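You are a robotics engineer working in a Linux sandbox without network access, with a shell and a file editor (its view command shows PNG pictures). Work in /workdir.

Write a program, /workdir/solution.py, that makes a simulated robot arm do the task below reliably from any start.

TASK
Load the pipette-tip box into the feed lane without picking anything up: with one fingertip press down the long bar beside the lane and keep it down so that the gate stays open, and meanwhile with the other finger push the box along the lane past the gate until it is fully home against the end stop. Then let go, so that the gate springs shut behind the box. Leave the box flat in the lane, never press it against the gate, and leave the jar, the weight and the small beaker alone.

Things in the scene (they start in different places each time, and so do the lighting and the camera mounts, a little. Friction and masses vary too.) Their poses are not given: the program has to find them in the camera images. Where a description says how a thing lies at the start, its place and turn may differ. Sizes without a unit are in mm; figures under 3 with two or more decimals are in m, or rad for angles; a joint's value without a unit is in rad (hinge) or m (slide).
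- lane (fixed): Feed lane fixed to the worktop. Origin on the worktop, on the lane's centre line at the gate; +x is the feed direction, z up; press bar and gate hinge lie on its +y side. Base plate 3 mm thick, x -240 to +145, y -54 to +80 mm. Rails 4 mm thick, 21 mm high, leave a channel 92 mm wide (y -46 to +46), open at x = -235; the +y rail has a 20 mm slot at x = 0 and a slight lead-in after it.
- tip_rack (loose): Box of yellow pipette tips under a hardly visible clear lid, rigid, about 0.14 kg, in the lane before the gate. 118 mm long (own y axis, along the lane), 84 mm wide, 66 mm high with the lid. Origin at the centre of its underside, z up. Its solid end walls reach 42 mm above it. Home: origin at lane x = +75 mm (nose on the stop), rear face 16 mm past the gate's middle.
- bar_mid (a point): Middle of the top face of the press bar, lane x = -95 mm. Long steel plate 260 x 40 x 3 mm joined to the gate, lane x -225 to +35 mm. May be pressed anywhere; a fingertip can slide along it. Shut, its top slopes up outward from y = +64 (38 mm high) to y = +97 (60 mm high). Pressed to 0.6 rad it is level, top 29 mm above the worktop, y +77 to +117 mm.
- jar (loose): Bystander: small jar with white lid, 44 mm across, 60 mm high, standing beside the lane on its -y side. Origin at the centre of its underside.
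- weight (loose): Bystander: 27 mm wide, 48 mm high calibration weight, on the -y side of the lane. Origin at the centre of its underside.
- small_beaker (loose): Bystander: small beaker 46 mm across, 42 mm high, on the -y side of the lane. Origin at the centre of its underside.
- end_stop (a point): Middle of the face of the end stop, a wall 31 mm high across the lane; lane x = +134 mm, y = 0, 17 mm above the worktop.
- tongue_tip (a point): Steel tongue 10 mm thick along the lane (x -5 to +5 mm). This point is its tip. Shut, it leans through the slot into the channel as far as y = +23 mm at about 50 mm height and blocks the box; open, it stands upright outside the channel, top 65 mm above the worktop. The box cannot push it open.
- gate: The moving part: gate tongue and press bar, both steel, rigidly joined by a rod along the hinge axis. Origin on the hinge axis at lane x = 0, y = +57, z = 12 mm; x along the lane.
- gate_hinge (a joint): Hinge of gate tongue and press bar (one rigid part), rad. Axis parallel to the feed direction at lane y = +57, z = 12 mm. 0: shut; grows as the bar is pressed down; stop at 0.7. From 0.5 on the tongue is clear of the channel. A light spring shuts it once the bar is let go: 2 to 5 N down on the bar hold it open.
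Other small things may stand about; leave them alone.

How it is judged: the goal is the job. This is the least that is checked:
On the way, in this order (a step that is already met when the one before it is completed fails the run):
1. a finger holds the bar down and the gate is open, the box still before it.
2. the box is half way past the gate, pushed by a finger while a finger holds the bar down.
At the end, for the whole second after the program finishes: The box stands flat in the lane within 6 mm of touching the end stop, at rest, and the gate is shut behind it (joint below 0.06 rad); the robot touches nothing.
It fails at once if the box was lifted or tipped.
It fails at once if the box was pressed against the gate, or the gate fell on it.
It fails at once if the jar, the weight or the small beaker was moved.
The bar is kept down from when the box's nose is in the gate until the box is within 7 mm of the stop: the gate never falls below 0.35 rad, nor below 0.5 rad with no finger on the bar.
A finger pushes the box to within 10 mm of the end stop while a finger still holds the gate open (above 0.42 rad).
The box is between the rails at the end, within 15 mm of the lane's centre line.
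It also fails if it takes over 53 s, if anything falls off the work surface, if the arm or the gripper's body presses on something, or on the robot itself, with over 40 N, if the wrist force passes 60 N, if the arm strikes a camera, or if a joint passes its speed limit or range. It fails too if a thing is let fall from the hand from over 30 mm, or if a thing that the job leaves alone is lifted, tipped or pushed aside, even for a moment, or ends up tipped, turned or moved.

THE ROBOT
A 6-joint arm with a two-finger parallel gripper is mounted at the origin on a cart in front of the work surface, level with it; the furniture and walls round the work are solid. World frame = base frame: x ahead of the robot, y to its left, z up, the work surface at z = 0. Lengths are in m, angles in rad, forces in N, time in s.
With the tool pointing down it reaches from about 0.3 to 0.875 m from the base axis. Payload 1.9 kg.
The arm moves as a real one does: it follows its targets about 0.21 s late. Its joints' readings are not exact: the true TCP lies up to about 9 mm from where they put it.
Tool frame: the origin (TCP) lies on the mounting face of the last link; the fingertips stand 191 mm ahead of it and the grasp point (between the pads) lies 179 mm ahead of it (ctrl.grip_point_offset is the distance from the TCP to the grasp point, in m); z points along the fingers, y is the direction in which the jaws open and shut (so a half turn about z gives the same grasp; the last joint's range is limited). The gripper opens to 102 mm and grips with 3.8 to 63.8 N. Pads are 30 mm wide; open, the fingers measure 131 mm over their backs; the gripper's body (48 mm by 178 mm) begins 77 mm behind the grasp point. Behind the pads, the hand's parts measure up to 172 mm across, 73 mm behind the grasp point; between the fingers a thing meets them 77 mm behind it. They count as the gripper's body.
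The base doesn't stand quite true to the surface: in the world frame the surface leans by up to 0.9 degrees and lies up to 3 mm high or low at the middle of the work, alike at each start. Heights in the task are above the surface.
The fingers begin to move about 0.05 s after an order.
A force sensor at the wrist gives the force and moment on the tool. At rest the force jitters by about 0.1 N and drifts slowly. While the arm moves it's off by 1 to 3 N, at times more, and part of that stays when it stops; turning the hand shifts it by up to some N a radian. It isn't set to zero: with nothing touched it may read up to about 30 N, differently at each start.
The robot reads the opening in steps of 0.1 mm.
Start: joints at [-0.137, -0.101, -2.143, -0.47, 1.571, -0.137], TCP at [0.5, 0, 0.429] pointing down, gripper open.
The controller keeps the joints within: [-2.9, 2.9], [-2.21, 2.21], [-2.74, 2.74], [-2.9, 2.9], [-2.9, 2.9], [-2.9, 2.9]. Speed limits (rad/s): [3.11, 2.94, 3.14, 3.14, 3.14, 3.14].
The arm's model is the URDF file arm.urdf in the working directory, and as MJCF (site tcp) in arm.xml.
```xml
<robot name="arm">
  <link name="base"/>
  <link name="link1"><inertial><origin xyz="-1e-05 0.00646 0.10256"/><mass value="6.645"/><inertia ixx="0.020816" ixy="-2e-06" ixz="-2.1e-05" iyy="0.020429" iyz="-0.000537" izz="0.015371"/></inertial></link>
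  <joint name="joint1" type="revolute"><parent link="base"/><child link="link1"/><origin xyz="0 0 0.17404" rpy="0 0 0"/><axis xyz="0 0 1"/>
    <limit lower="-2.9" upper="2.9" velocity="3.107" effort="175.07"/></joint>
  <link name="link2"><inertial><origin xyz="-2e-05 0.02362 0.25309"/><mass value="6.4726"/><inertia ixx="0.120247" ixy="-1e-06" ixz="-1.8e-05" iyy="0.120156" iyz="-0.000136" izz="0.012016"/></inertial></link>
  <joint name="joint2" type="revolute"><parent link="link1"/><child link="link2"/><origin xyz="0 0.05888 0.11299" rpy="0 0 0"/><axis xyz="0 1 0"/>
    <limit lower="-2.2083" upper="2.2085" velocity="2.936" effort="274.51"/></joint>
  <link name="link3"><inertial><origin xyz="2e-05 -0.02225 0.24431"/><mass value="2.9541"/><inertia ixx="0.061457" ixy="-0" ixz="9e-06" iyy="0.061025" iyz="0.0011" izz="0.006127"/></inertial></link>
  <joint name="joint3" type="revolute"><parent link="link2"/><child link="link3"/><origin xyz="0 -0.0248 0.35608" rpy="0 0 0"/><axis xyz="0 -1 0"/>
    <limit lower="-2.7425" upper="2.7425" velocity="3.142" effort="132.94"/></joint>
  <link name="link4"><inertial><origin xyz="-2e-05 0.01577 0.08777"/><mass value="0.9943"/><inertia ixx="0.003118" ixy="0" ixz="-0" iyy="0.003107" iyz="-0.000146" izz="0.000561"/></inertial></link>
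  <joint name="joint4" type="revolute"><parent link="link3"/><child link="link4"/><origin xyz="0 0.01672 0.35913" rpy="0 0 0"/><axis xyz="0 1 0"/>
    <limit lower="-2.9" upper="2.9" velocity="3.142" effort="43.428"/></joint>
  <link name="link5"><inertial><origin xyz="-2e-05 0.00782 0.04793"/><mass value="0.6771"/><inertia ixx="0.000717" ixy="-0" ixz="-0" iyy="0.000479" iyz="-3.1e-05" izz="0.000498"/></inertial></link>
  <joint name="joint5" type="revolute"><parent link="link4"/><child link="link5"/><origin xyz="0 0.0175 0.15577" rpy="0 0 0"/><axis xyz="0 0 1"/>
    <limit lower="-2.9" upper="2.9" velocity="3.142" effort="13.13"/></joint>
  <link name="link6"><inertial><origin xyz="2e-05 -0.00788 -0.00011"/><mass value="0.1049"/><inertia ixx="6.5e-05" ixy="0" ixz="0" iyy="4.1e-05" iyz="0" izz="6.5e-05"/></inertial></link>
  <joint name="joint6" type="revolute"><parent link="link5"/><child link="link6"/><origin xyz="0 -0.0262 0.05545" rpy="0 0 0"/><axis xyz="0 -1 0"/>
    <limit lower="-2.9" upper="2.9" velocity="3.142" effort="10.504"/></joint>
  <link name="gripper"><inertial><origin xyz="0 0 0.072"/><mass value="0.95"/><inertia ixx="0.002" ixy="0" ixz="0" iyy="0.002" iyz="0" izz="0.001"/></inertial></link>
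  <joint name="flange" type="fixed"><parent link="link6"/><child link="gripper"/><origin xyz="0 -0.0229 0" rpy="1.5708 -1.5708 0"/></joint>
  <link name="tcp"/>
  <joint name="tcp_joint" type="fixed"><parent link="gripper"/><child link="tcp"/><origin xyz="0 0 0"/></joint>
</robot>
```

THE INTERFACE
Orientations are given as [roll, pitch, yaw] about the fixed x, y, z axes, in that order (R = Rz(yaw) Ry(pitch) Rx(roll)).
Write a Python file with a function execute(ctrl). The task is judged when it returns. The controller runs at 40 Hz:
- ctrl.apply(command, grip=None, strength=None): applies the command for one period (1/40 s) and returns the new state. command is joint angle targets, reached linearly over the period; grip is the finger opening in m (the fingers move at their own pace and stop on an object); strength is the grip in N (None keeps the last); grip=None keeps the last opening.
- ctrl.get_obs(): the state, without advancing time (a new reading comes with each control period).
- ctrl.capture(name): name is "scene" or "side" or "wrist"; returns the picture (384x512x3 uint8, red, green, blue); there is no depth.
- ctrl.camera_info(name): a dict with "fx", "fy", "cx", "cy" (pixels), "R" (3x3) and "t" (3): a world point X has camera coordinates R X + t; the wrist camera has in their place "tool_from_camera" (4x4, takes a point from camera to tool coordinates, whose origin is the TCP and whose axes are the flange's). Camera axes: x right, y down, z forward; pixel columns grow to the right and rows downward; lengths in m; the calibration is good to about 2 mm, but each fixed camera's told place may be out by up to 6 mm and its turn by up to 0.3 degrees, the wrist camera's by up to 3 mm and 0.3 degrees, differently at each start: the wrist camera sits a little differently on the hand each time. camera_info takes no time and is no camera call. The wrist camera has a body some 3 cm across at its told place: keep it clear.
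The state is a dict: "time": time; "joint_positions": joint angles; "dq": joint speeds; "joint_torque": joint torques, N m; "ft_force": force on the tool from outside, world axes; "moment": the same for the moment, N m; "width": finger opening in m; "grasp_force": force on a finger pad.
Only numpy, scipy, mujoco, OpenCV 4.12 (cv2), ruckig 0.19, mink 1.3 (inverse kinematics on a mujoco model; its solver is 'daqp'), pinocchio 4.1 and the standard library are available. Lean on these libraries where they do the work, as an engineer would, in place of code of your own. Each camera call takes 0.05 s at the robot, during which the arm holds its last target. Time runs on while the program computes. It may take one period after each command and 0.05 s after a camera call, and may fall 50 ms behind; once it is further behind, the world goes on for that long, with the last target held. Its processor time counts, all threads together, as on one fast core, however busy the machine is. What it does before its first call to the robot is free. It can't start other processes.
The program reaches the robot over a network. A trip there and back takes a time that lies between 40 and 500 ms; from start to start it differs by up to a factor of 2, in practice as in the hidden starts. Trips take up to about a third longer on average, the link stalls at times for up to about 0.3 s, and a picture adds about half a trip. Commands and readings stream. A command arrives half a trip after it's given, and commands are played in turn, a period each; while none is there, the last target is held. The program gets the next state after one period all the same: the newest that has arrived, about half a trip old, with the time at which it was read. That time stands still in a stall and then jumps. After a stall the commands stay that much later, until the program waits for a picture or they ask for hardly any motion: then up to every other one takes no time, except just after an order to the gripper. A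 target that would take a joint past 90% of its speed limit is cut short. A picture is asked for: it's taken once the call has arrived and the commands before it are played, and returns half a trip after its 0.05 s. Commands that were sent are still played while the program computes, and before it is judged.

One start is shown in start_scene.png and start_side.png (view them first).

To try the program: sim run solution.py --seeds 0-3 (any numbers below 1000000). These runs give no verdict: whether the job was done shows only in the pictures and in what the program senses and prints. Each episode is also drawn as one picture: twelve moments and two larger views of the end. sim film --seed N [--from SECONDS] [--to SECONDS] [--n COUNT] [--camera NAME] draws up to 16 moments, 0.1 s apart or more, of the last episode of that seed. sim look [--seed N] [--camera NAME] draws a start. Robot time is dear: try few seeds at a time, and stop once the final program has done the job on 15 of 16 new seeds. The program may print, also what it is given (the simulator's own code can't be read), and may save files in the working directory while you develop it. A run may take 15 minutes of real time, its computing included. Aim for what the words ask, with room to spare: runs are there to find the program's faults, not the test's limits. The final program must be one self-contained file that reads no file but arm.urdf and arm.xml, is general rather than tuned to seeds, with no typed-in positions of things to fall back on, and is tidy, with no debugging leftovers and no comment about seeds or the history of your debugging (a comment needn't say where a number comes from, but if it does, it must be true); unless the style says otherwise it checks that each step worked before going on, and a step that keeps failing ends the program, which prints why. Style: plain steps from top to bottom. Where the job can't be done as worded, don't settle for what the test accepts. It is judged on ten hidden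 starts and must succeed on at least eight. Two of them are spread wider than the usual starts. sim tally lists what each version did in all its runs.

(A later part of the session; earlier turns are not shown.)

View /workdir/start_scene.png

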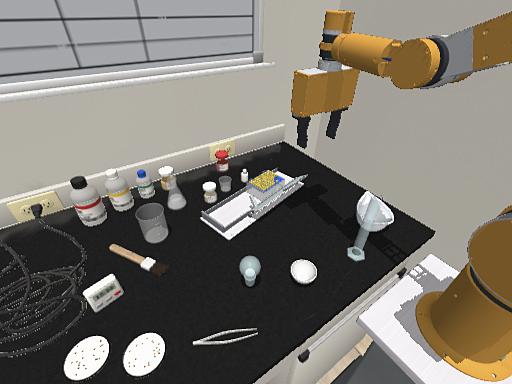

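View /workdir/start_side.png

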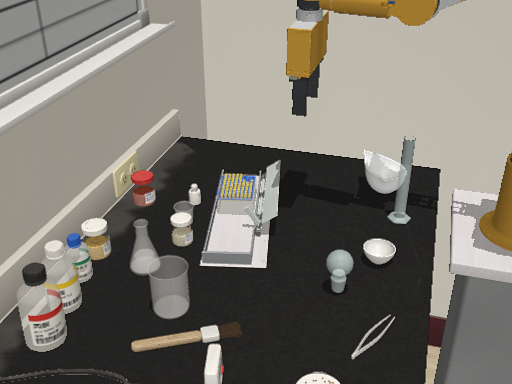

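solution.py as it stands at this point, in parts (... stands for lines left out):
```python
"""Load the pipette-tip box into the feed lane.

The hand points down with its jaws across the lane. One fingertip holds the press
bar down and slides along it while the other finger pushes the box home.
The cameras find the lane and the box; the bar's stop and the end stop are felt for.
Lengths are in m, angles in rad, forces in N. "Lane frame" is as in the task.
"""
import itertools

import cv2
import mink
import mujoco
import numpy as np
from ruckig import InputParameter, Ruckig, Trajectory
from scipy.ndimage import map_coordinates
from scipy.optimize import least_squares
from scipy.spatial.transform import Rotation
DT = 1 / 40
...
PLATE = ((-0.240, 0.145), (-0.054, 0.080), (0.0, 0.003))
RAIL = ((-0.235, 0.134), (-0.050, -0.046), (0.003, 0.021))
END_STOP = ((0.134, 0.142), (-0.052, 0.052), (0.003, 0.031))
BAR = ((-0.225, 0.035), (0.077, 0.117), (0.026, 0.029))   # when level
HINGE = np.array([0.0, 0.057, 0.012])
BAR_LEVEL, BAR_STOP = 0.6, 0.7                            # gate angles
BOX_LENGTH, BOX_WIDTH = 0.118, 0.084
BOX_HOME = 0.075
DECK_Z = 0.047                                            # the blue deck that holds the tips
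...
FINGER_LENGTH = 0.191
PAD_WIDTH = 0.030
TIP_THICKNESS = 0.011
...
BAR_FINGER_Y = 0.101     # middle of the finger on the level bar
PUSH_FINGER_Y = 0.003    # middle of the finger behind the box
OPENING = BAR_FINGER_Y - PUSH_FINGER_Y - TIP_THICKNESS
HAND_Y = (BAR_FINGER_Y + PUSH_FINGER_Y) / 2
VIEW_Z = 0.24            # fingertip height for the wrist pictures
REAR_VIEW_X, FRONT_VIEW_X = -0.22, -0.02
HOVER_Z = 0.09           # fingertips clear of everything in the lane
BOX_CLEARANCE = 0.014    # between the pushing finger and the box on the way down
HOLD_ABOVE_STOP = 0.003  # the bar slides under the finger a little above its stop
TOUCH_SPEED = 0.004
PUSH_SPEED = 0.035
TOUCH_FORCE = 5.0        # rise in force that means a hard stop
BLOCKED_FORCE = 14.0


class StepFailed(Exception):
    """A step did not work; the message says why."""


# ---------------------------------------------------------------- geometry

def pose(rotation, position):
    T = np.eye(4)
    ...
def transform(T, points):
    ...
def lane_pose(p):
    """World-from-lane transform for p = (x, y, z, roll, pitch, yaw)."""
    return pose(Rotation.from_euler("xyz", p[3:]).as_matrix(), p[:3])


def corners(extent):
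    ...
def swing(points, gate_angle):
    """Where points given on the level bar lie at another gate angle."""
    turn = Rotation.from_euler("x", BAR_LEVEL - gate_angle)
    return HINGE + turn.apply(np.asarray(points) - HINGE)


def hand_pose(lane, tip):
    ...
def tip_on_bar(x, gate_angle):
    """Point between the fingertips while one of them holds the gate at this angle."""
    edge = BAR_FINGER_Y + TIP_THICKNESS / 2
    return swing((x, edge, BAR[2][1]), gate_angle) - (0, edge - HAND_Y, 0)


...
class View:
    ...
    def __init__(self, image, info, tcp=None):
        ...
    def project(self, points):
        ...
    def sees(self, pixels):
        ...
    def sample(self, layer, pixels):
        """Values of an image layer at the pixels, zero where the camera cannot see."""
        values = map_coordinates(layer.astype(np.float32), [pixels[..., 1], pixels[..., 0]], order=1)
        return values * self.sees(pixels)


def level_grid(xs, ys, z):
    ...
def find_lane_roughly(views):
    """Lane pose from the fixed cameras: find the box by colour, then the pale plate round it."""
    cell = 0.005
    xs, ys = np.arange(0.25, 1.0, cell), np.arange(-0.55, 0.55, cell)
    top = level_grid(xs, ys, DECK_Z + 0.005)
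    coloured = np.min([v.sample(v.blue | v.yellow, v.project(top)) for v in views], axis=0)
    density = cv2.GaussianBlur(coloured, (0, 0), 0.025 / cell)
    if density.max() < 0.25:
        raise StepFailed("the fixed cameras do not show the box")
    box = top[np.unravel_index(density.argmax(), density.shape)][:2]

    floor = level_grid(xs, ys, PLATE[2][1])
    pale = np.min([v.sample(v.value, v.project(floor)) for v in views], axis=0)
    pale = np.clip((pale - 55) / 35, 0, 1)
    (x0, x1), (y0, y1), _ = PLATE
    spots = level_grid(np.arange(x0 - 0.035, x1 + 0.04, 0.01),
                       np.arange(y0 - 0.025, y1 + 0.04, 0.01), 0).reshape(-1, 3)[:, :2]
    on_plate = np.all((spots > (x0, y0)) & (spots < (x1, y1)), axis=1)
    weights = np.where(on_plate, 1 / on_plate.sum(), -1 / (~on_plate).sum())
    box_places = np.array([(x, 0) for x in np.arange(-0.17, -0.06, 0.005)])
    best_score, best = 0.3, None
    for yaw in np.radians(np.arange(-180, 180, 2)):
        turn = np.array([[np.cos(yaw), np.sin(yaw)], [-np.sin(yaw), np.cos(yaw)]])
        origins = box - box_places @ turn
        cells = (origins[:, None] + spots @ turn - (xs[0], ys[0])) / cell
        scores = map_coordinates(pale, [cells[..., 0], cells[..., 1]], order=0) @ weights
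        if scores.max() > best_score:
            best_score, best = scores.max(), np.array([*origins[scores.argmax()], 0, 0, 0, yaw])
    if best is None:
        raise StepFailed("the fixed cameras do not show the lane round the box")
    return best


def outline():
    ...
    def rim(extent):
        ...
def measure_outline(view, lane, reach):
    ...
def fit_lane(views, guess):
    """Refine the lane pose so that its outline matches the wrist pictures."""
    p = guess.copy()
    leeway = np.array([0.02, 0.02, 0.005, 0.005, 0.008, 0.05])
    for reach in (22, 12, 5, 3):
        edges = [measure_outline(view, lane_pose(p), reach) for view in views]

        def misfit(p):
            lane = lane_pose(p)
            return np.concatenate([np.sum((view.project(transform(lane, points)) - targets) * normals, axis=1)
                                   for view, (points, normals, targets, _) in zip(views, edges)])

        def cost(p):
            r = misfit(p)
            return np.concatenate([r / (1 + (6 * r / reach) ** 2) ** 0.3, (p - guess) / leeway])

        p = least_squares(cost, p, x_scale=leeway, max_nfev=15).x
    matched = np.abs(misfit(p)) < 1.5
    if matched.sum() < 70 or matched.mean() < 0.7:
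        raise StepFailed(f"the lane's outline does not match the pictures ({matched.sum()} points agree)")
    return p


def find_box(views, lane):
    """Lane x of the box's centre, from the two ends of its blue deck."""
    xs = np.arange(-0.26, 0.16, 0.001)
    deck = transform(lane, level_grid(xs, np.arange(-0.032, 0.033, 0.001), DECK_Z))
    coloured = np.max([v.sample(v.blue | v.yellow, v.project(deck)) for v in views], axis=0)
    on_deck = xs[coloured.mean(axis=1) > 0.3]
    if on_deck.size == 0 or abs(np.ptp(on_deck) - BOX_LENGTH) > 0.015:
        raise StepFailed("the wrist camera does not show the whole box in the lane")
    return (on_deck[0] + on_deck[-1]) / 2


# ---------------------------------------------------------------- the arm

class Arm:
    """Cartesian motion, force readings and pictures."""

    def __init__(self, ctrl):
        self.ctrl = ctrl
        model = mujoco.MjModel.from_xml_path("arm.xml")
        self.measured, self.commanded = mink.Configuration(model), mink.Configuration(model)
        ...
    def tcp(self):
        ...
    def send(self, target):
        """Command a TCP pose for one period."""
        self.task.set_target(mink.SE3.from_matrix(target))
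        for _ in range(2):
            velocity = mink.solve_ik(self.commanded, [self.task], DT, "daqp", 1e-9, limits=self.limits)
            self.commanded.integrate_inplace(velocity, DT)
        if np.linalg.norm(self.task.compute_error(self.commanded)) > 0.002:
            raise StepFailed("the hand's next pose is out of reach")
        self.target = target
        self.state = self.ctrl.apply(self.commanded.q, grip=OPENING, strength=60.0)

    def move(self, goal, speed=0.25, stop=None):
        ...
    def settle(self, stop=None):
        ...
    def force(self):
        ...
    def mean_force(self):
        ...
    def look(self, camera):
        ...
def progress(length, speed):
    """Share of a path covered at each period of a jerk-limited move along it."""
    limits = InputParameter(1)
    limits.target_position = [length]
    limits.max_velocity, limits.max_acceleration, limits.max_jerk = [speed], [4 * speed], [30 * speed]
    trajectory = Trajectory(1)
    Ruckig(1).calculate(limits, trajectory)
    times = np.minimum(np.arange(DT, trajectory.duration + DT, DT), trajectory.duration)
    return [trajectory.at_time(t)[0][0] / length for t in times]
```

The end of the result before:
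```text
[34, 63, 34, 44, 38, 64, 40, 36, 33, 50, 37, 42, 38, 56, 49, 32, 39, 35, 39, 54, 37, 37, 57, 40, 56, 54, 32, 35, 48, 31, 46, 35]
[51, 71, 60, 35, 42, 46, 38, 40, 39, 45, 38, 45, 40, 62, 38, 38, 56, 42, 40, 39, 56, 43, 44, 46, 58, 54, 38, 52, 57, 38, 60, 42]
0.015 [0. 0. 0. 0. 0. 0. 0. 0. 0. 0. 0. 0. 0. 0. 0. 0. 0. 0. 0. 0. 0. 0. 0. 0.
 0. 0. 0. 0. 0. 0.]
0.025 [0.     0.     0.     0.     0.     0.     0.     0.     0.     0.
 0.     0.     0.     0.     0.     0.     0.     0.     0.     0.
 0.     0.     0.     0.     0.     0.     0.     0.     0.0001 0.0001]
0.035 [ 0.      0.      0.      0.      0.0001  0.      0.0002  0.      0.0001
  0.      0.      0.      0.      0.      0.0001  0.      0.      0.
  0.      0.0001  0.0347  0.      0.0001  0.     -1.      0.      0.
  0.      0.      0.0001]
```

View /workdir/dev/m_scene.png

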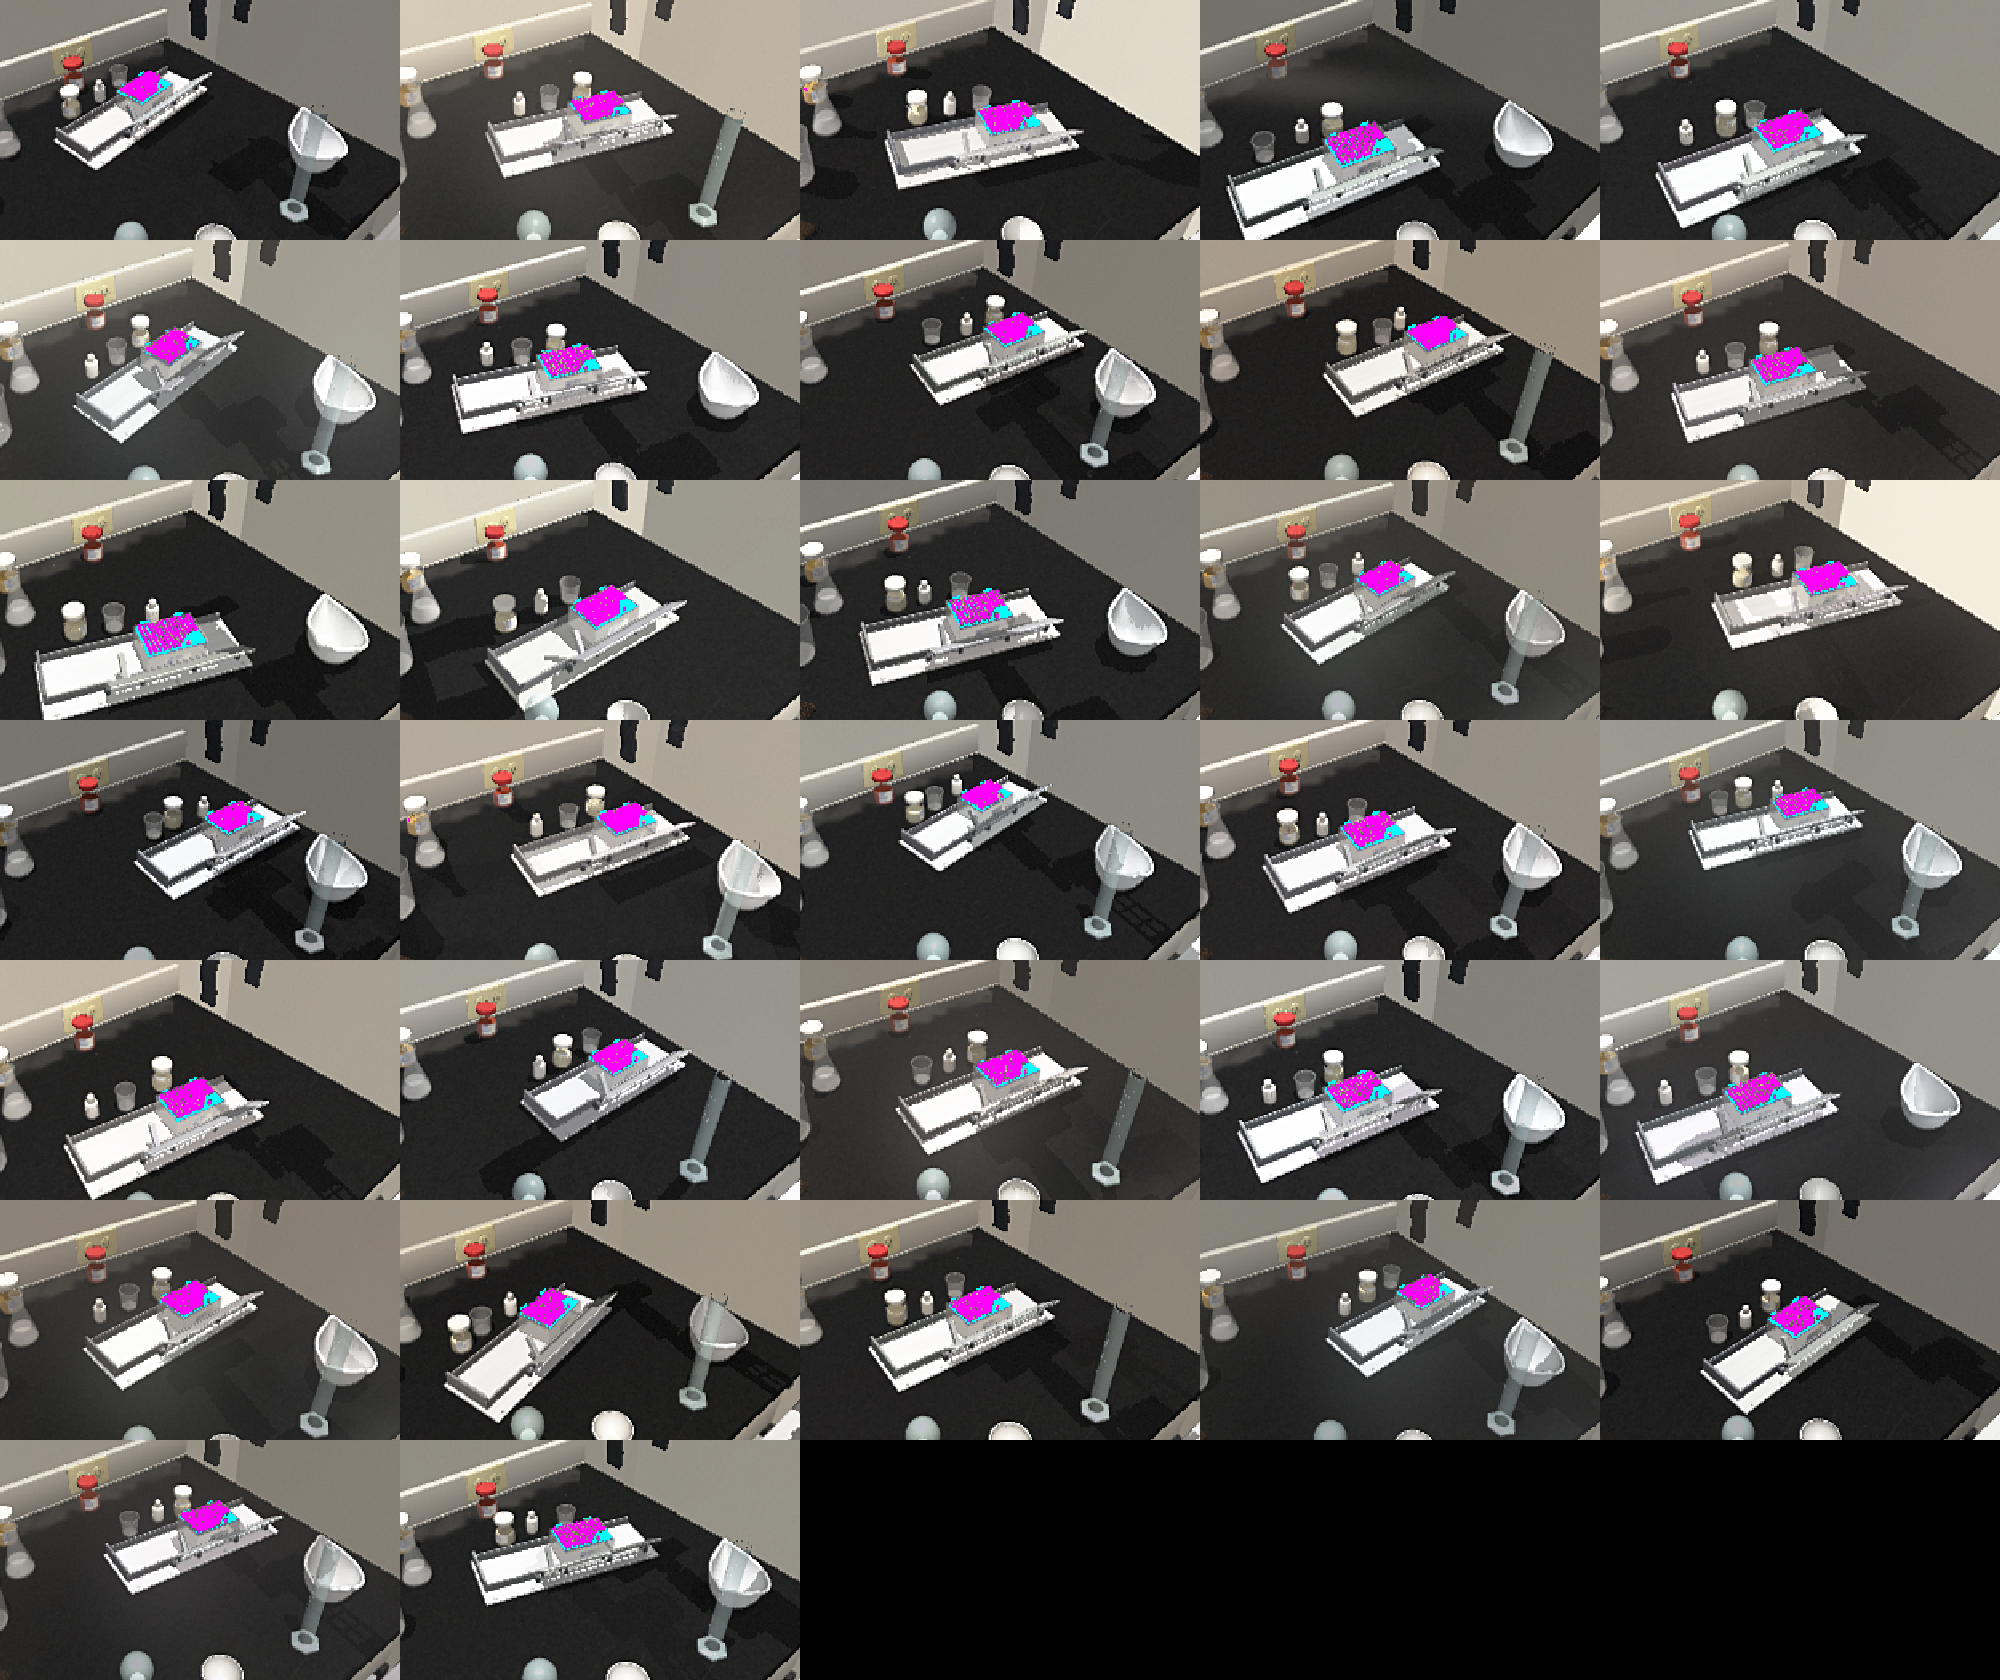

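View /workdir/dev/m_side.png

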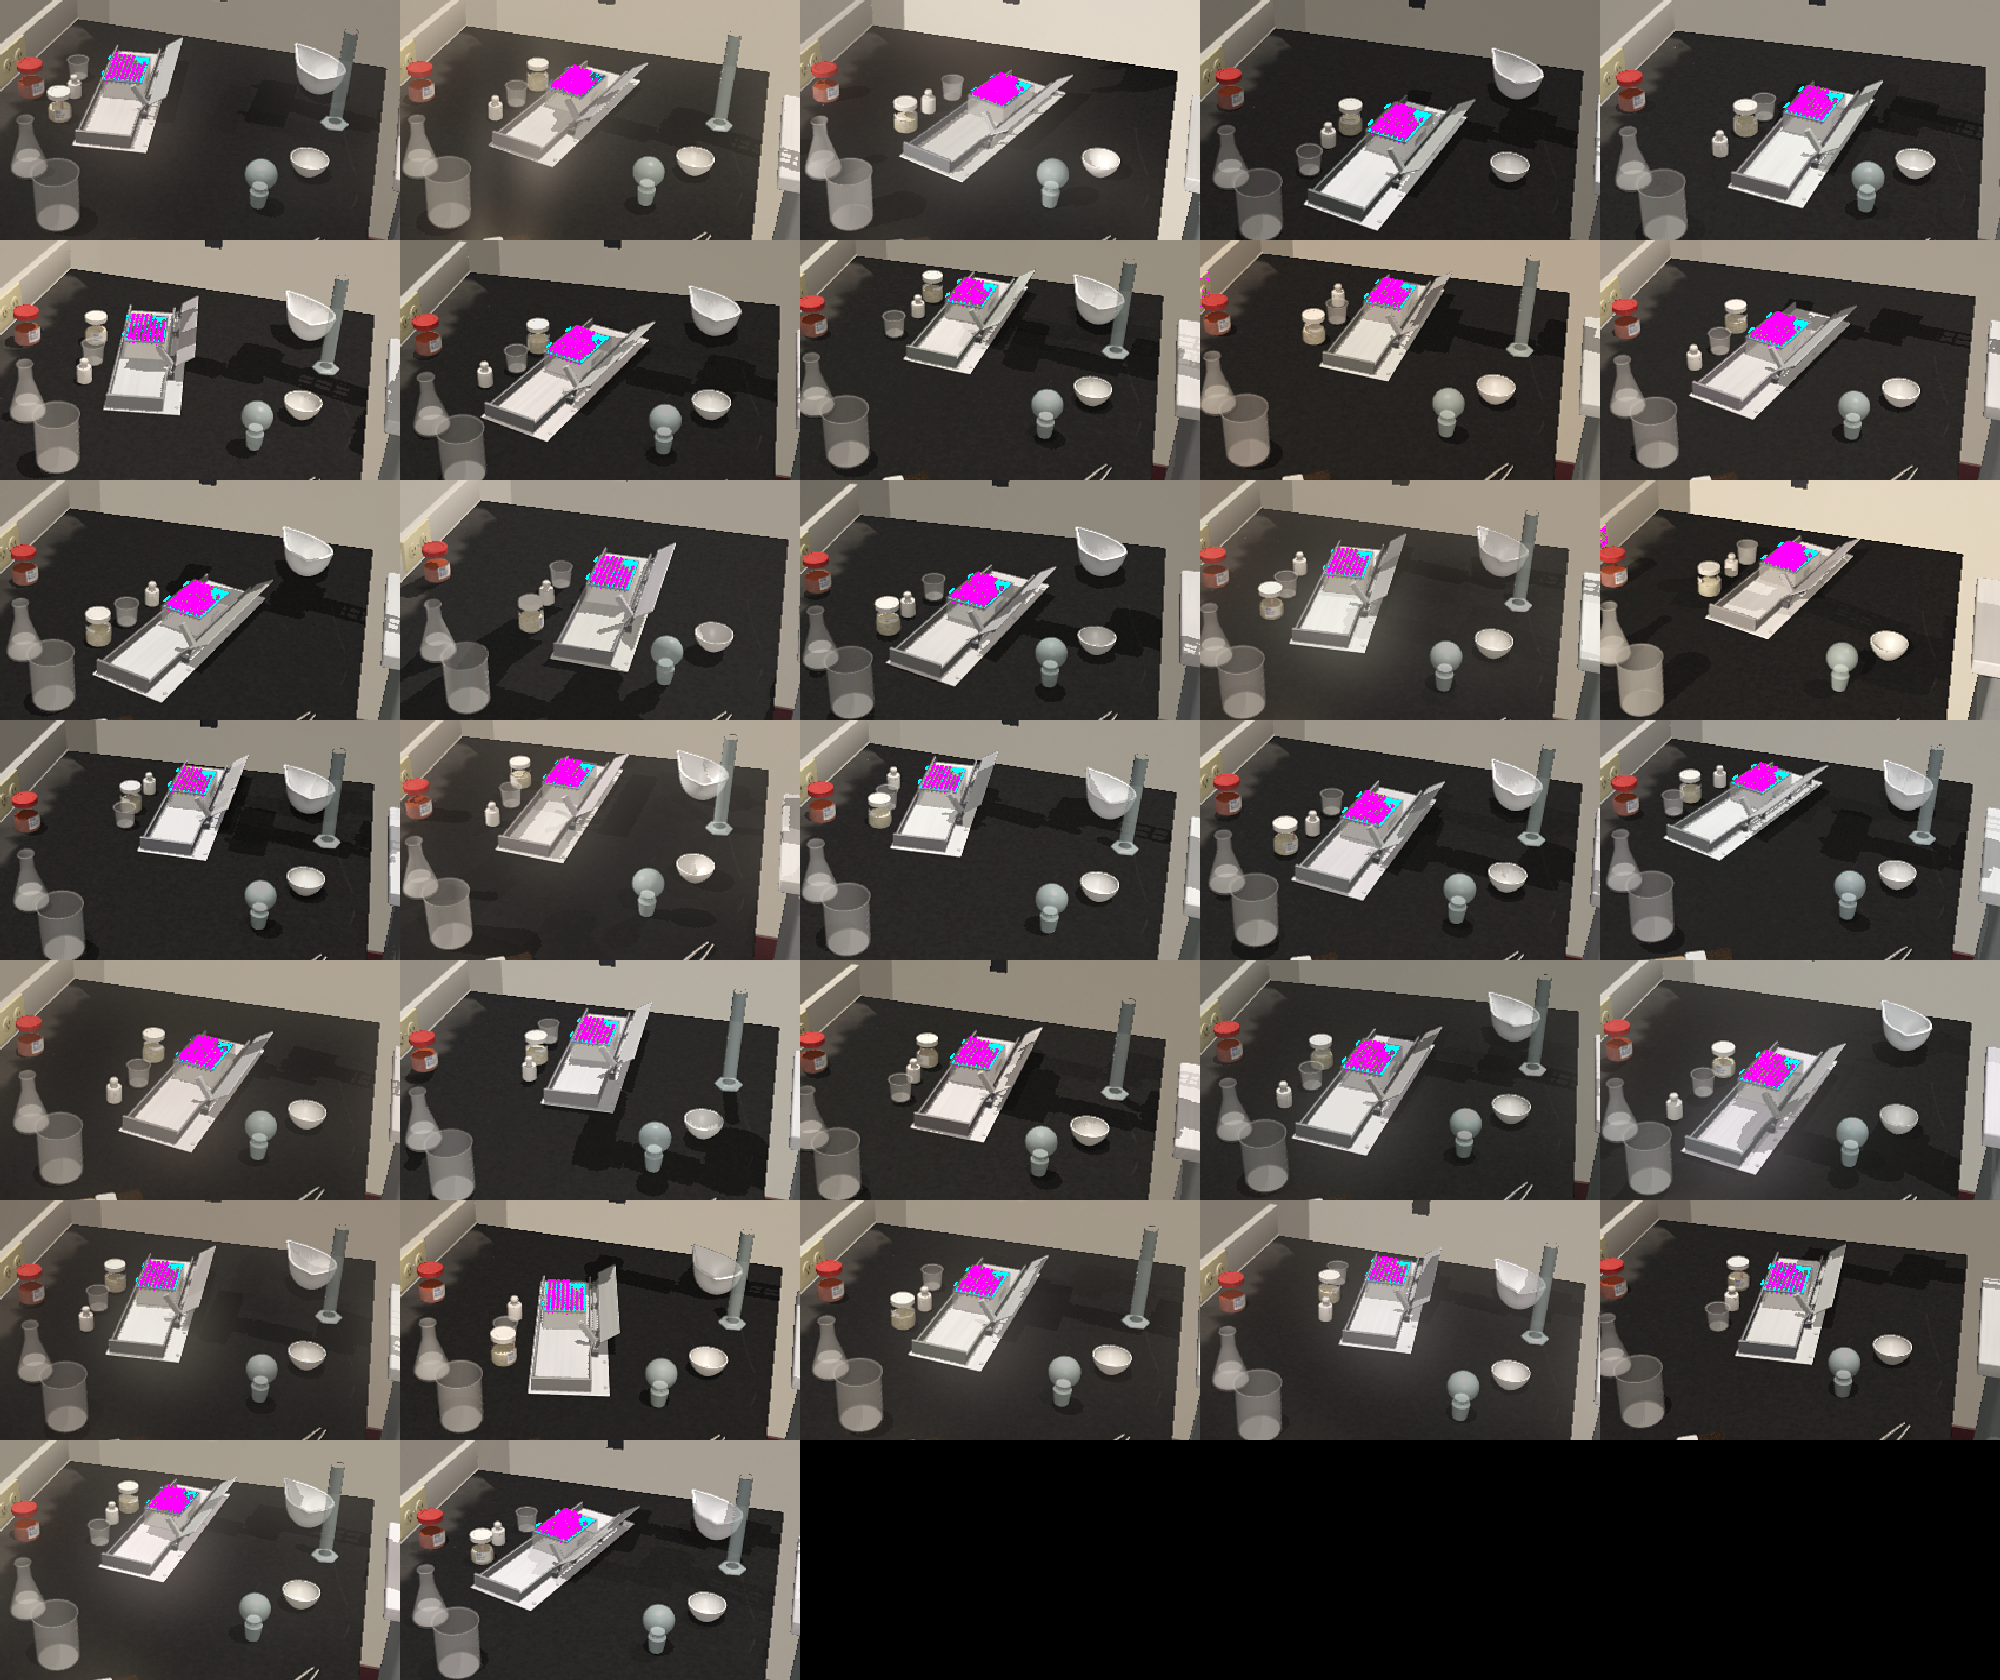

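```bash
cd /workdir && cat > solution.py <<'E'
"""Load the pipette-tip box into the feed lane.

The hand points down with its jaws across the lane. One fingertip holds the press
bar down and slides along it while the other finger pushes the box home.
The cameras find the lane and the box; the bar's stop and the end stop are felt for.
Lengths are in m, angles in rad, forces in N. The lane frame is the one of the task.
"""
import itertools

import cv2
import mink
import mujoco
import numpy as np
from ruckig import InputParameter, Ruckig, Trajectory
from scipy.ndimage import map_coordinates
from scipy.optimize import least_squares
from scipy.spatial.transform import Rotation

DT = 1 / 40

# The lane and the box, in the lane frame; parts are given by their x, y and z ranges
PLATE = ((-0.240, 0.145), (-0.054, 0.080), (0.0, 0.003))
RAIL = ((-0.235, 0.134), (-0.050, -0.046), (0.003, 0.021))
END_STOP = ((0.134, 0.142), (-0.054, 0.054), (0.003, 0.031))
BAR = ((-0.225, 0.035), (0.077, 0.117), (0.026, 0.029))   # when level
HINGE = np.array([0.0, 0.057, 0.012])
GATE_SHUT, GATE_LEVEL, GATE_STOP = 0.0, 0.6, 0.7
BOX_LENGTH = 0.118
BOX_HOME = 0.075
DECK_Z = 0.047           # the blue deck that holds the tips

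# The hand
FINGER_LENGTH = 0.191
PAD_WIDTH = 0.030
TIP_THICKNESS = 0.011

# The plan
BAR_FINGER_Y = 0.100     # middle of the finger on the level bar
PUSH_FINGER_Y = 0.003    # middle of the finger behind the box
OPENING = BAR_FINGER_Y - PUSH_FINGER_Y - TIP_THICKNESS
HAND_Y = (BAR_FINGER_Y + PUSH_FINGER_Y) / 2
BEHIND_BOX = (BOX_LENGTH + PAD_WIDTH) / 2   # from the box's centre to the finger that touches it
FRONT_VIEW = (-0.02, HAND_Y, 0.24)          # fingertip places for the wrist pictures
REAR_VIEW = (-0.22, HAND_Y, 0.24)
HOVER_Z = 0.09           # fingertips clear of everything in the lane
BOX_CLEARANCE = 0.014    # between the pushing finger and the box on the way down
HOLD_ABOVE_STOP = 0.0035  # the finger slides with the bar about level, just off its stop
TOUCH_RANGE = 0.009      # a stop is felt for this far to either side of where it was seen
HOME_TOLERANCE = 0.004
TOUCH_SPEED, PRESS_SPEED, PUSH_SPEED = 0.003, 0.025, 0.03
BAR_STOP_FORCE = 9.5     # more than the spring and the fingertip's friction can give
END_STOP_FORCE = 3.5     # on top of the sliding friction
BLOCKED_FORCE = 15.0
TRIES = 3


class StepFailed(Exception):
    """A step did not work; the message says why."""


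# ---------------------------------------------------------------- geometry

def pose(rotation, position):
    T = np.eye(4)
    T[:3, :3], T[:3, 3] = rotation, position
    return T


def transform(T, points):
    return np.asarray(points) @ T[:3, :3].T + T[:3, 3]


def lane_pose(p):
    """World-from-lane transform for p = (x, y, z, roll, pitch, yaw)."""
    return pose(Rotation.from_euler("xyz", p[3:]).as_matrix(), p[:3])


def corners(extent):
    return np.array(list(itertools.product(*extent)))


def level_grid(xs, ys, z):
    return np.stack(np.meshgrid(xs, ys, [z], indexing="ij"), axis=-1)[:, :, 0]


def swing(points, gate_angle):
    """Where points given on the level bar lie at another gate angle."""
    turn = Rotation.from_euler("x", GATE_LEVEL - gate_angle)
    return HINGE + turn.apply(np.asarray(points) - HINGE)


def hand_pose(lane, tip):
    """TCP pose with the point between the fingertips at `tip` (lane frame), camera ahead."""
    return lane @ pose(np.diag([1.0, -1.0, -1.0]), np.add(tip, (0, 0, FINGER_LENGTH)))


def tip_on_bar(x, gate_angle):
    """Point between the fingertips while one of them holds the gate at this angle."""
    lean = 1 if gate_angle <= GATE_LEVEL else -1
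    touching_edge = BAR_FINGER_Y + lean * TIP_THICKNESS / 2
    return swing((x, touching_edge, BAR[2][1]), gate_angle) - (0, touching_edge - HAND_Y, 0)


def top_rim(extent):
    """For points round a part's top face: place, outward direction, direction along the edge."""
    (x0, x1), (y0, y1), (_, z) = extent
    xs, ys = np.arange(x0 + 0.005, x1, 0.006), np.arange(y0 + 0.004, y1 - 0.002, 0.003)
    sides = [((x, y, z), (0, s, 0), (1, 0, 0)) for y, s in ((y0, -1), (y1, 1)) for x in xs]
    ends = [((x, y, z), (s, 0, 0), (0, 1, 0)) for x, s in ((x0, -1), (x1, 1)) for y in ys]
    return np.array(sides + ends).transpose(1, 0, 2)


class Outline:
    """Points on the top edges of the base plate and of the shut bar, in the lane frame."""

    def __init__(self):
        plate, bar = top_rim(PLATE), top_rim(BAR)
        tilt = Rotation.from_euler("x", GATE_LEVEL - GATE_SHUT)
        bar = swing(bar[0], GATE_SHUT), tilt.apply(bar[1]), tilt.apply(bar[2])
        self.points, self.outward, self.along = np.concatenate([plate, bar], axis=1)
        self.on_end = self.outward[:, 0] != 0
        self.on_bar_side = (np.arange(len(self.points)) >= plate.shape[1]) & ~self.on_end
        self.solids = corners(PLATE), corners(RAIL), corners(END_STOP), swing(corners(BAR), GATE_SHUT)


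OUTLINE = Outline()


# ---------------------------------------------------------------- vision

class View:
    """A picture with the camera that took it; `tcp` is given for the wrist camera."""

    def __init__(self, image, info, tcp=None):
        self.focal = np.array([info["fx"], info["fy"]])
        self.centre = np.array([info["cx"], info["cy"]])
        self.rows, self.cols = image.shape[:2]
        if tcp is None:
            self.from_world = pose(info["R"], info["t"])
        else:
            self.from_world = np.linalg.inv(tcp @ np.array(info["tool_from_camera"]))
            fingertip = transform(tcp, (PAD_WIDTH / 2, 0, FINGER_LENGTH))
            self.rows = int(self.project(fingertip)[1]) - 10   # the hand hides the rest
        self.brightness = image.max(axis=2)
        hsv = cv2.cvtColor(image, cv2.COLOR_RGB2HSV)
        blue = cv2.inRange(hsv, (102, 100, 45), (125, 255, 255))
        yellow = cv2.inRange(hsv, (21, 90, 55), (36, 255, 255))
        self.box_colours = (blue | yellow) > 0

    def project(self, points):
        p = transform(self.from_world, points)
        return p[..., :2] / np.maximum(p[..., 2:], 1e-3) * self.focal + self.centre

    def sees(self, pixels):
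        u, v = pixels[..., 0], pixels[..., 1]
        return (u >= 1) & (u <= self.cols - 2) & (v >= 1) & (v <= self.rows - 2)

    def sample(self, layer, pixels):
        """Values of an image layer at the pixels, zero where the camera cannot see."""
        values = map_coordinates(layer.astype(np.float32), [pixels[..., 1], pixels[..., 0]], order=1)
        return values * self.sees(pixels)


def find_lane_roughly(views):
    """Lane pose from the fixed cameras: find the box by colour, then the pale plate round it."""
    cell = 0.005
    xs, ys = np.arange(0.2, 1.0, cell), np.arange(-0.55, 0.55, cell)
    top = level_grid(xs, ys, DECK_Z + 0.005)
    coloured = np.min([v.sample(v.box_colours, v.project(top)) for v in views], axis=0)
    density = cv2.GaussianBlur(coloured, (0, 0), 0.025 / cell)
    if density.max() < 0.2:
        raise StepFailed("the fixed cameras do not show the box")
    box = top[np.unravel_index(density.argmax(), density.shape)][:2]

    floor = level_grid(xs, ys, PLATE[2][1])
    brightness = np.min([v.sample(v.brightness, v.project(floor)) for v in views], axis=0)
    worktop = np.median(brightness[np.linalg.norm(floor[..., :2] - box, axis=-1) < 0.22])
    pale = np.clip((brightness - worktop - 15) / 45, 0, 1)

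    (x0, x1), (y0, y1), _ = PLATE
    spots = level_grid(np.arange(x0 - 0.035, x1 + 0.04, 0.01),
                       np.arange(y0 - 0.025, y1 + 0.04, 0.01), 0).reshape(-1, 3)[:, :2]
    on_plate = np.all((spots > (x0, y0)) & (spots < (x1, y1)), axis=1)
    weights = np.where(on_plate, 1 / on_plate.sum(), -1 / (~on_plate).sum())
    box_places = np.array([(x, 0) for x in np.arange(-0.17, -0.06, 0.005)])
    best_score, best = 0.25, None
    for yaw in np.radians(np.arange(-180, 180, 2)):
        turn = np.array([[np.cos(yaw), np.sin(yaw)], [-np.sin(yaw), np.cos(yaw)]])
        origins = box - box_places @ turn
        cells = (origins[:, None] + spots @ turn - (xs[0], ys[0])) / cell
        scores = map_coordinates(pale, [cells[..., 0], cells[..., 1]], order=0) @ weights
        if scores.max() > best_score:
            best_score, best = scores.max(), np.array([*origins[scores.argmax()], 0, 0, 0, yaw])
    if best is None:
        raise StepFailed("the fixed cameras do not show the lane round the box")
    return best


class Edges:
    """Steps from pale lane to dark worktop within `reach` pixels of the expected outline."""

    def __init__(self, view, lane, reach):
        pixels = view.project(transform(lane, OUTLINE.points))
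        along = view.project(transform(lane, OUTLINE.points + 0.001 * OUTLINE.along)) - pixels
        outward = view.project(transform(lane, OUTLINE.points + 0.001 * OUTLINE.outward)) - pixels
        normals = along[:, ::-1] * (1, -1) / np.linalg.norm(along, axis=1, keepdims=True)
        normals *= np.sign(np.sum(normals * outward, axis=1, keepdims=True))

        silhouette = np.zeros_like(view.brightness)
        for solid in OUTLINE.solids:
            hull = cv2.convexHull(np.rint(view.project(transform(lane, solid))).astype(np.int32))
            cv2.fillConvexPoly(silhouette, hull, 1)
        hidden = sum(view.sample(silhouette, pixels + d * normals) for d in (2.5, 6)) > 0

        offsets = np.arange(-reach - 2, reach + 5.1, 0.5)
        rays = pixels[:, None] + offsets[:, None] * normals[:, None]
        profiles = view.sample(view.brightness, rays)
        steps = np.zeros(len(pixels))
        found = ~hidden & view.sees(rays).all(axis=1)
        for i in np.flatnonzero(found):
            windows = np.lib.stride_tricks.sliding_window_view(profiles[i], 13)
            contrast = (windows[:, :3].max(axis=1) + 10) / (windows[:, 6:].max(axis=1) + 10)
            k = contrast.argmax()
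            found[i] = contrast[k] > 1.5
            fall = np.maximum(-np.diff(windows[k, :9]), 0) ** 2 + 1e-9
            steps[i] = np.average(offsets[k:k + 8] + 0.25, weights=fall)

        self.view, self.found, self.normals = view, found, normals[found]
        self.pixels = (pixels + steps[:, None] * normals)[found]

    def misfit(self, lane):
        """Pixels from each step to the outline of a lane at this pose."""
        expected = self.view.project(transform(lane, OUTLINE.points[self.found]))
        return np.sum((expected - self.pixels) * self.normals, axis=1)


def fit_lane(views, guess):
    """Refine the lane pose so that its outline matches the wrist pictures."""
    leeway = np.array([0.02, 0.02, 0.005, 0.005, 0.008, 0.05])

    def misfit(p, edges):
        return np.concatenate([e.misfit(lane_pose(p)) for e in edges])

    def residuals(p, edges, reach):
        r = misfit(p, edges)
        outliers_damped = r / (1 + (6 * r / reach) ** 2) ** 0.3
        return np.concatenate([outliers_damped, (p - guess) / leeway])

    p = guess
    for reach in (22, 22, 12, 5, 3):
        edges = [Edges(view, lane_pose(p), reach) for view in views]
        p = least_squares(residuals, p, x_scale=leeway, max_nfev=15, args=(edges, reach)).x
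    matched = np.abs(misfit(p, edges)) < 1.5
    on_end = np.concatenate([OUTLINE.on_end[e.found] for e in edges])
    if matched.sum() < 70 or matched.mean() < 0.7 or matched[on_end].sum() < 10:
        raise StepFailed("the lane's outline does not match the wrist pictures")
    return lane_pose(p)


def find_box(views, lane):
    """Lane x of the box's centre, from the two ends of its deck."""
    xs = np.arange(-0.24, 0.15, 0.001)
    deck = transform(lane, level_grid(xs, np.arange(-0.032, 0.033, 0.001), DECK_Z))
    coloured = np.max([v.sample(v.box_colours, v.project(deck)) for v in views], axis=0)
    on_deck = xs[coloured.mean(axis=1) > 0.3]
    if on_deck.size == 0 or abs(np.ptp(on_deck) - BOX_LENGTH) > 0.015:
        raise StepFailed("the wrist camera does not show the whole box in the lane")
    return (on_deck[0] + on_deck[-1]) / 2


def gate_is_shut(view, lane):
    """Whether the bar's outer edge is where it lies with the gate shut."""
    edges = Edges(view, lane, reach=12)
    misfit = edges.misfit(lane)[OUTLINE.on_bar_side[edges.found]]
    return misfit.size >= 4 and abs(np.median(misfit)) < 2.0


# ---------------------------------------------------------------- the arm

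def progress(length, speed):
    """Share of a path covered at each period of a jerk-limited move along it."""
    motion = InputParameter(1)
    motion.target_position = [length]
    motion.max_velocity, motion.max_acceleration, motion.max_jerk = [speed], [4 * speed], [30 * speed]
    trajectory = Trajectory(1)
    Ruckig(1).calculate(motion, trajectory)
    times = np.minimum(np.arange(DT, trajectory.duration + DT, DT), trajectory.duration)
    return [trajectory.at_time(t)[0][0] / length for t in times]


class Arm:
    """Cartesian motion, force readings and pictures."""

    def __init__(self, ctrl):
        self.ctrl = ctrl
        model = mujoco.MjModel.from_xml_path("arm.xml")
        self.measured, self.commanded = mink.Configuration(model), mink.Configuration(model)
        self.task = mink.FrameTask("tcp", "site", position_cost=1.0, orientation_cost=0.3)
        self.limits = [mink.ConfigurationLimit(model)]
        self.state = ctrl.get_obs()
        self.stale_periods = 0
        self.commanded.update(np.array(self.state["joint_positions"]))
        self.target = self.tcp()

    def tcp(self):
        self.measured.update(np.array(self.state["joint_positions"]))
        return self.measured.get_transform_frame_to_world("tcp", "site").as_matrix()

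    def tip(self, lane):
        """The point between the fingertips, in the lane frame."""
        return transform(np.linalg.inv(lane) @ self.tcp(), (0, 0, FINGER_LENGTH))

    def force(self, lane):
        """The wrist force along the lane's axes, sensor offset included."""
        return np.array(self.state["ft_force"]) @ lane[:3, :3]

    def send(self, target):
        """Command a TCP pose for one period."""
        self.task.set_target(mink.SE3.from_matrix(target))
        for _ in range(2):
            velocity = mink.solve_ik(self.commanded, [self.task], DT, "daqp", 1e-9, limits=self.limits)
            self.commanded.integrate_inplace(velocity, DT)
        if np.linalg.norm(self.task.compute_error(self.commanded)) > 0.002:
            raise StepFailed("the hand's next pose is out of reach")
        self.target = target
        last_time = self.state["time"]
        self.state = self.ctrl.apply(self.commanded.q, grip=OPENING, strength=60.0)
        self.stale_periods = 0 if self.state["time"] > last_time else self.stale_periods + 1

    def move(self, goal, speed=0.25, until=None):
        """Move in a straight line. If the condition `until` comes true on the way,
        stay where the hand then is and return True."""
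        start = self.target
        shift = goal[:3, 3] - start[:3, 3]
        turn = Rotation.from_matrix(goal[:3, :3] @ start[:3, :3].T).as_rotvec()
        length = max(np.linalg.norm(shift), 0.2 * np.linalg.norm(turn), 1e-6)
        for s in progress(length, speed):
            while until and 2 <= self.stale_periods < 40:   # do not advance blind in a link stall
                self.send(self.target)
            if until and until():
                self.send(pose(self.target[:3, :3], self.tcp()[:3, 3]))
                return True
            rotation = Rotation.from_rotvec(s * turn).as_matrix() @ start[:3, :3]
            self.send(pose(rotation, start[:3, 3] + s * shift))
        return False

    def settle(self):
        """Hold the target until the arm has come to rest."""
        still = 0
        for period in range(80):
            self.send(self.target)
            if self.stale_periods == 0:
                still = still + 1 if np.abs(self.state["dq"]).max() < 0.008 else 0
            if still >= 3 and period >= 12:
                return

    def resting_force(self, lane):
        self.settle()
        readings = []
        for _ in range(4):
            self.send(self.target)
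            readings.append(self.force(lane))
        return np.mean(readings, axis=0)

    def look(self, camera):
        image = self.ctrl.capture(camera)
        self.state = self.ctrl.get_obs()
        return View(image, self.ctrl.camera_info(camera), self.tcp() if camera == "wrist" else None)

    def look_from(self, lane, tip):
        self.move(hand_pose(lane, tip))
        self.settle()
        return self.look("wrist")


# ---------------------------------------------------------------- the steps

def with_retries(step, *args):
    for _ in range(TRIES - 1):
        try:
            return step(*args)
        except StepFailed as why:
            print(f"Trying again: {why}.")
    return step(*args)


def survey(arm):
    """Find the lane's pose and the box's place in it."""
    rough = find_lane_roughly([arm.look("scene"), arm.look("side")])
    views = [arm.look_from(lane_pose(rough), place) for place in (FRONT_VIEW, REAR_VIEW)]
    lane = fit_lane(views, rough)
    return lane, find_box(views, lane)


def open_gate(arm, lane, box_x):
    """Come down behind the box, press the bar to its stop and ease off to about level.
    Returns the fingertip height that holds it there and the force reading with nothing touched."""
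    x = box_x - BEHIND_BOX - BOX_CLEARANCE
    if x < BAR[0][0] - PAD_WIDTH / 4:
        raise StepFailed("the box is too far back for the other finger to reach the bar")
    on_shut_bar, on_stop = tip_on_bar(x, GATE_SHUT), tip_on_bar(x, GATE_STOP)
    arm.move(hand_pose(lane, (x, on_shut_bar[1], HOVER_Z)))
    arm.move(hand_pose(lane, on_shut_bar + (0, 0, 0.022)), 0.06)
    free = arm.resting_force(lane)

    def resisted():
        return arm.force(lane)[2] - free[2] > BAR_STOP_FORCE

    # The fingertip follows the bar's arc, so that it hardly has to slip on it.
    if (arm.move(hand_pose(lane, on_shut_bar), PRESS_SPEED, resisted)
            or arm.move(hand_pose(lane, on_stop + (0, -0.004, TOUCH_RANGE)), PRESS_SPEED, resisted)):
        let_go(arm, lane)
        raise StepFailed("the hand met something before the bar was down")
    if not arm.move(hand_pose(lane, on_stop - (0, 0, TOUCH_RANGE)), TOUCH_SPEED, resisted):
        let_go(arm, lane)
        raise StepFailed("the bar's stop was not felt")
    z = arm.tip(lane)[2] + HOLD_ABOVE_STOP
    arm.move(hand_pose(lane, (x, HAND_Y, z)), PRESS_SPEED)
    print(f"Gate open: stop felt {1000 * (z - HOLD_ABOVE_STOP - on_stop[2]):+.1f} mm from the height seen.")
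    return z, free


def push_home(arm, lane, z, free):
    """Slide along the bar, pushing the box, until the end stop is felt. The bar stays down."""
    home = BOX_HOME - BEHIND_BOX

    def back_off():
        arm.move(hand_pose(lane, (arm.tip(lane)[0] - 0.005, HAND_Y, z)), PRESS_SPEED)

    def blocked():
        return np.linalg.norm(arm.force(lane) - free) > BLOCKED_FORCE

    if arm.move(hand_pose(lane, (home - TOUCH_RANGE, HAND_Y, z)), PUSH_SPEED, blocked):
        back_off()
        raise StepFailed("the push was blocked on the way")
    sliding = arm.resting_force(lane)

    def at_stop():
        return sliding[0] - arm.force(lane)[0] > END_STOP_FORCE

    felt = arm.move(hand_pose(lane, (home + TOUCH_RANGE, HAND_Y, z)), TOUCH_SPEED, at_stop)
    miss = arm.tip(lane)[0] - home
    back_off()
    if not felt or miss < -0.75 * TOUCH_RANGE:
        raise StepFailed("the end stop was not felt where it should be")
    print(f"Box pushed home: stop felt {1000 * miss:+.1f} mm from the place seen.")


def let_go(arm, lane):
    """Let the bar rise under the fingertip until the gate is shut, then lift clear."""
    arm.settle()
    x, _, z = arm.tip(lane)
    on_shut_bar = tip_on_bar(x, GATE_SHUT)
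    arm.move(hand_pose(lane, (x, on_shut_bar[1], max(z, on_shut_bar[2]))), 0.04)
    arm.move(hand_pose(lane, (x, on_shut_bar[1], HOVER_Z)), 0.1)


def inspect(arm, lane):
    """Check from above that the gate is shut, and return the box's place."""
    view = arm.look_from(lane, FRONT_VIEW)
    if not gate_is_shut(view, lane):
        raise StepFailed("the gate is not seen to be shut")
    return find_box([view], lane)


def load_box(arm):
    lane, box_x = with_retries(survey, arm)
    print(f"Box found at lane x = {1000 * box_x:.0f} mm.")
    for _ in range(2):
        z, free = with_retries(open_gate, arm, lane, box_x)
        # If the push fails for good the bar stays down: the gate must not fall on the box.
        with_retries(push_home, arm, lane, z, free)
        let_go(arm, lane)
        box_x = with_retries(inspect, arm, lane)
        gap = BOX_HOME - box_x
        if gap < HOME_TOLERANCE:
            print(f"Done: the gate is shut and the gap to the end stop is seen as {1000 * gap:.1f} mm.")
            return
        print(f"The box is {1000 * gap:.1f} mm short of the end stop.")
    raise StepFailed("the box does not stay against the end stop")


def execute(ctrl):
    try:
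        load_box(Arm(ctrl))
    except StepFailed as why:
        print(f"Stopped: {why}.")
E
cat > dev/exp.py <<'E'
import sys,pickle,os
exec(open('solution.py').read())
np.set_printoptions(precision=4,suppress=True)
class Rec:
    def __init__(s,c): s.c=c; s.log=[]; s.pics=[]; s.tag=''
    def apply(s,q,**k):
        o=s.c.apply(q,**k); s.log.append((s.tag,np.array(q),o)); return o
    def get_obs(s): return s.c.get_obs()
    def camera_info(s,n): return s.c.camera_info(n)
    def capture(s,n):
        im=s.c.capture(n); s.pics.append((n,im,s.c.camera_info(n),s.c.get_obs())); return im
def execute(ctrl):
    c=Rec(ctrl); R={}
    try:
        arm=Arm(c)
        lane,bx=survey(arm); R['lane']=lane; print(lane[:3,3],Rotation.from_matrix(lane[:3,:3]).as_euler('xyz'),bx)
        c.tag='open'; z,free=open_gate(arm,lane,bx); R['free']=free; arm.look('wrist')
        c.tag='push'; push_home(arm,lane,z,free); arm.settle(); arm.look('wrist')
        c.tag='probe'; x=arm.tip(lane)[0]
        arm.move(hand_pose(lane,(x,HAND_Y+.002,z-0.009)),TOUCH_SPEED,lambda:arm.force(lane)[2]-free[2]>BAR_STOP_FORCE)
        print('hold height above stop at far end, mm',1e3*(z-arm.tip(lane)[2]))
        arm.move(hand_pose(lane,(x,HAND_Y,z)),PRESS_SPEED)
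        c.tag='go'; let_go(arm,lane); print(inspect(arm,lane))
    finally:
        n=len([f for f in os.listdir('dev') if f.startswith('run')])
        pickle.dump((c.log,c.pics,R),open(f'dev/run{n}_{int(abs(R.get("lane",np.eye(4))[0,3])*1e4)}.pkl','wb'))
E
sim run dev/exp.py --seeds 9-12; ls dev/run*
```

```text
seed 9: ran (33.59 s, 0.21 s of it while the program computed)
  peaks (forces smoothed over 0.04 s; joint_speed as a share of its limit): {'wrist_N': 19.52, 'joint_speed': 0.36}
  printed:
    [0.6706 0.1166 0.0009] [-0.0017  0.0049  1.749 ] -0.08949999999999986
    Gate open: stop felt -1.5 mm from the height seen.
    Box pushed home: stop felt -2.0 mm from the place seen.
    hold height above stop at far end, mm 3.4826461152680475
    0.07450000000000029
seed 10: ran (33.4 s, 0.14 s of it while the program computed)
  peaks (forces smoothed over 0.04 s; joint_speed as a share of its limit): {'wrist_N': 19.21, 'joint_speed': 0.33}
  printed:
    [ 0.5691  0.1163 -0.0013] [-0.0017  0.0076  1.3725] -0.09599999999999986
    Gate open: stop felt +0.9 mm from the height seen.
    Box pushed home: stop felt -0.6 mm from the place seen.
    hold height above stop at far end, mm 3.609386855528276
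    0.07350000000000029
seed 11: ran (33.67 s, 0.21 s of it while the program computed)
  peaks (forces smoothed over 0.04 s; joint_speed as a share of its limit): {'wrist_N': 19.34, 'joint_speed': 0.32}
  printed:
    [ 0.5403  0.1458 -0.0005] [-0.0045  0.0063  1.2995] -0.11049999999999988
    Gate open: stop felt +1.0 mm from the height seen.
    Box pushed home: stop felt +1.0 mm from the place seen.
    hold height above stop at far end, mm 3.8891957397761656
    0.07450000000000029
seed 12: ran (33.67 s, 0.2 s of it while the program computed)
  peaks (forces smoothed over 0.04 s; joint_speed as a share of its limit): {'wrist_N': 18.85, 'joint_speed': 0.32}
  printed:
    [0.5123 0.2511 0.0006] [-0.0022  0.0077  1.39  ] -0.10249999999999987
    Gate open: stop felt -1.3 mm from the height seen.
    Box pushed home: stop felt -2.3 mm from the place seen.
    hold height above stop at far end, mm 3.6458349624908757
    0.07450000000000029
seed 9 drawn, picture: /workdir/pics/film_6_9.png
seed 10 drawn, picture: /workdir/pics/film_6_10.png
seed 11 drawn, picture: /workdir/pics/film_6_11.png
seed 12 drawn, picture: /workdir/pics/film_6_12.png
4 run
dev/run0.pkl
dev/run1_5690.pkl
dev/run2_6705.pkl
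dev/run3_5123.pkl
dev/run4_5403.pkl
```

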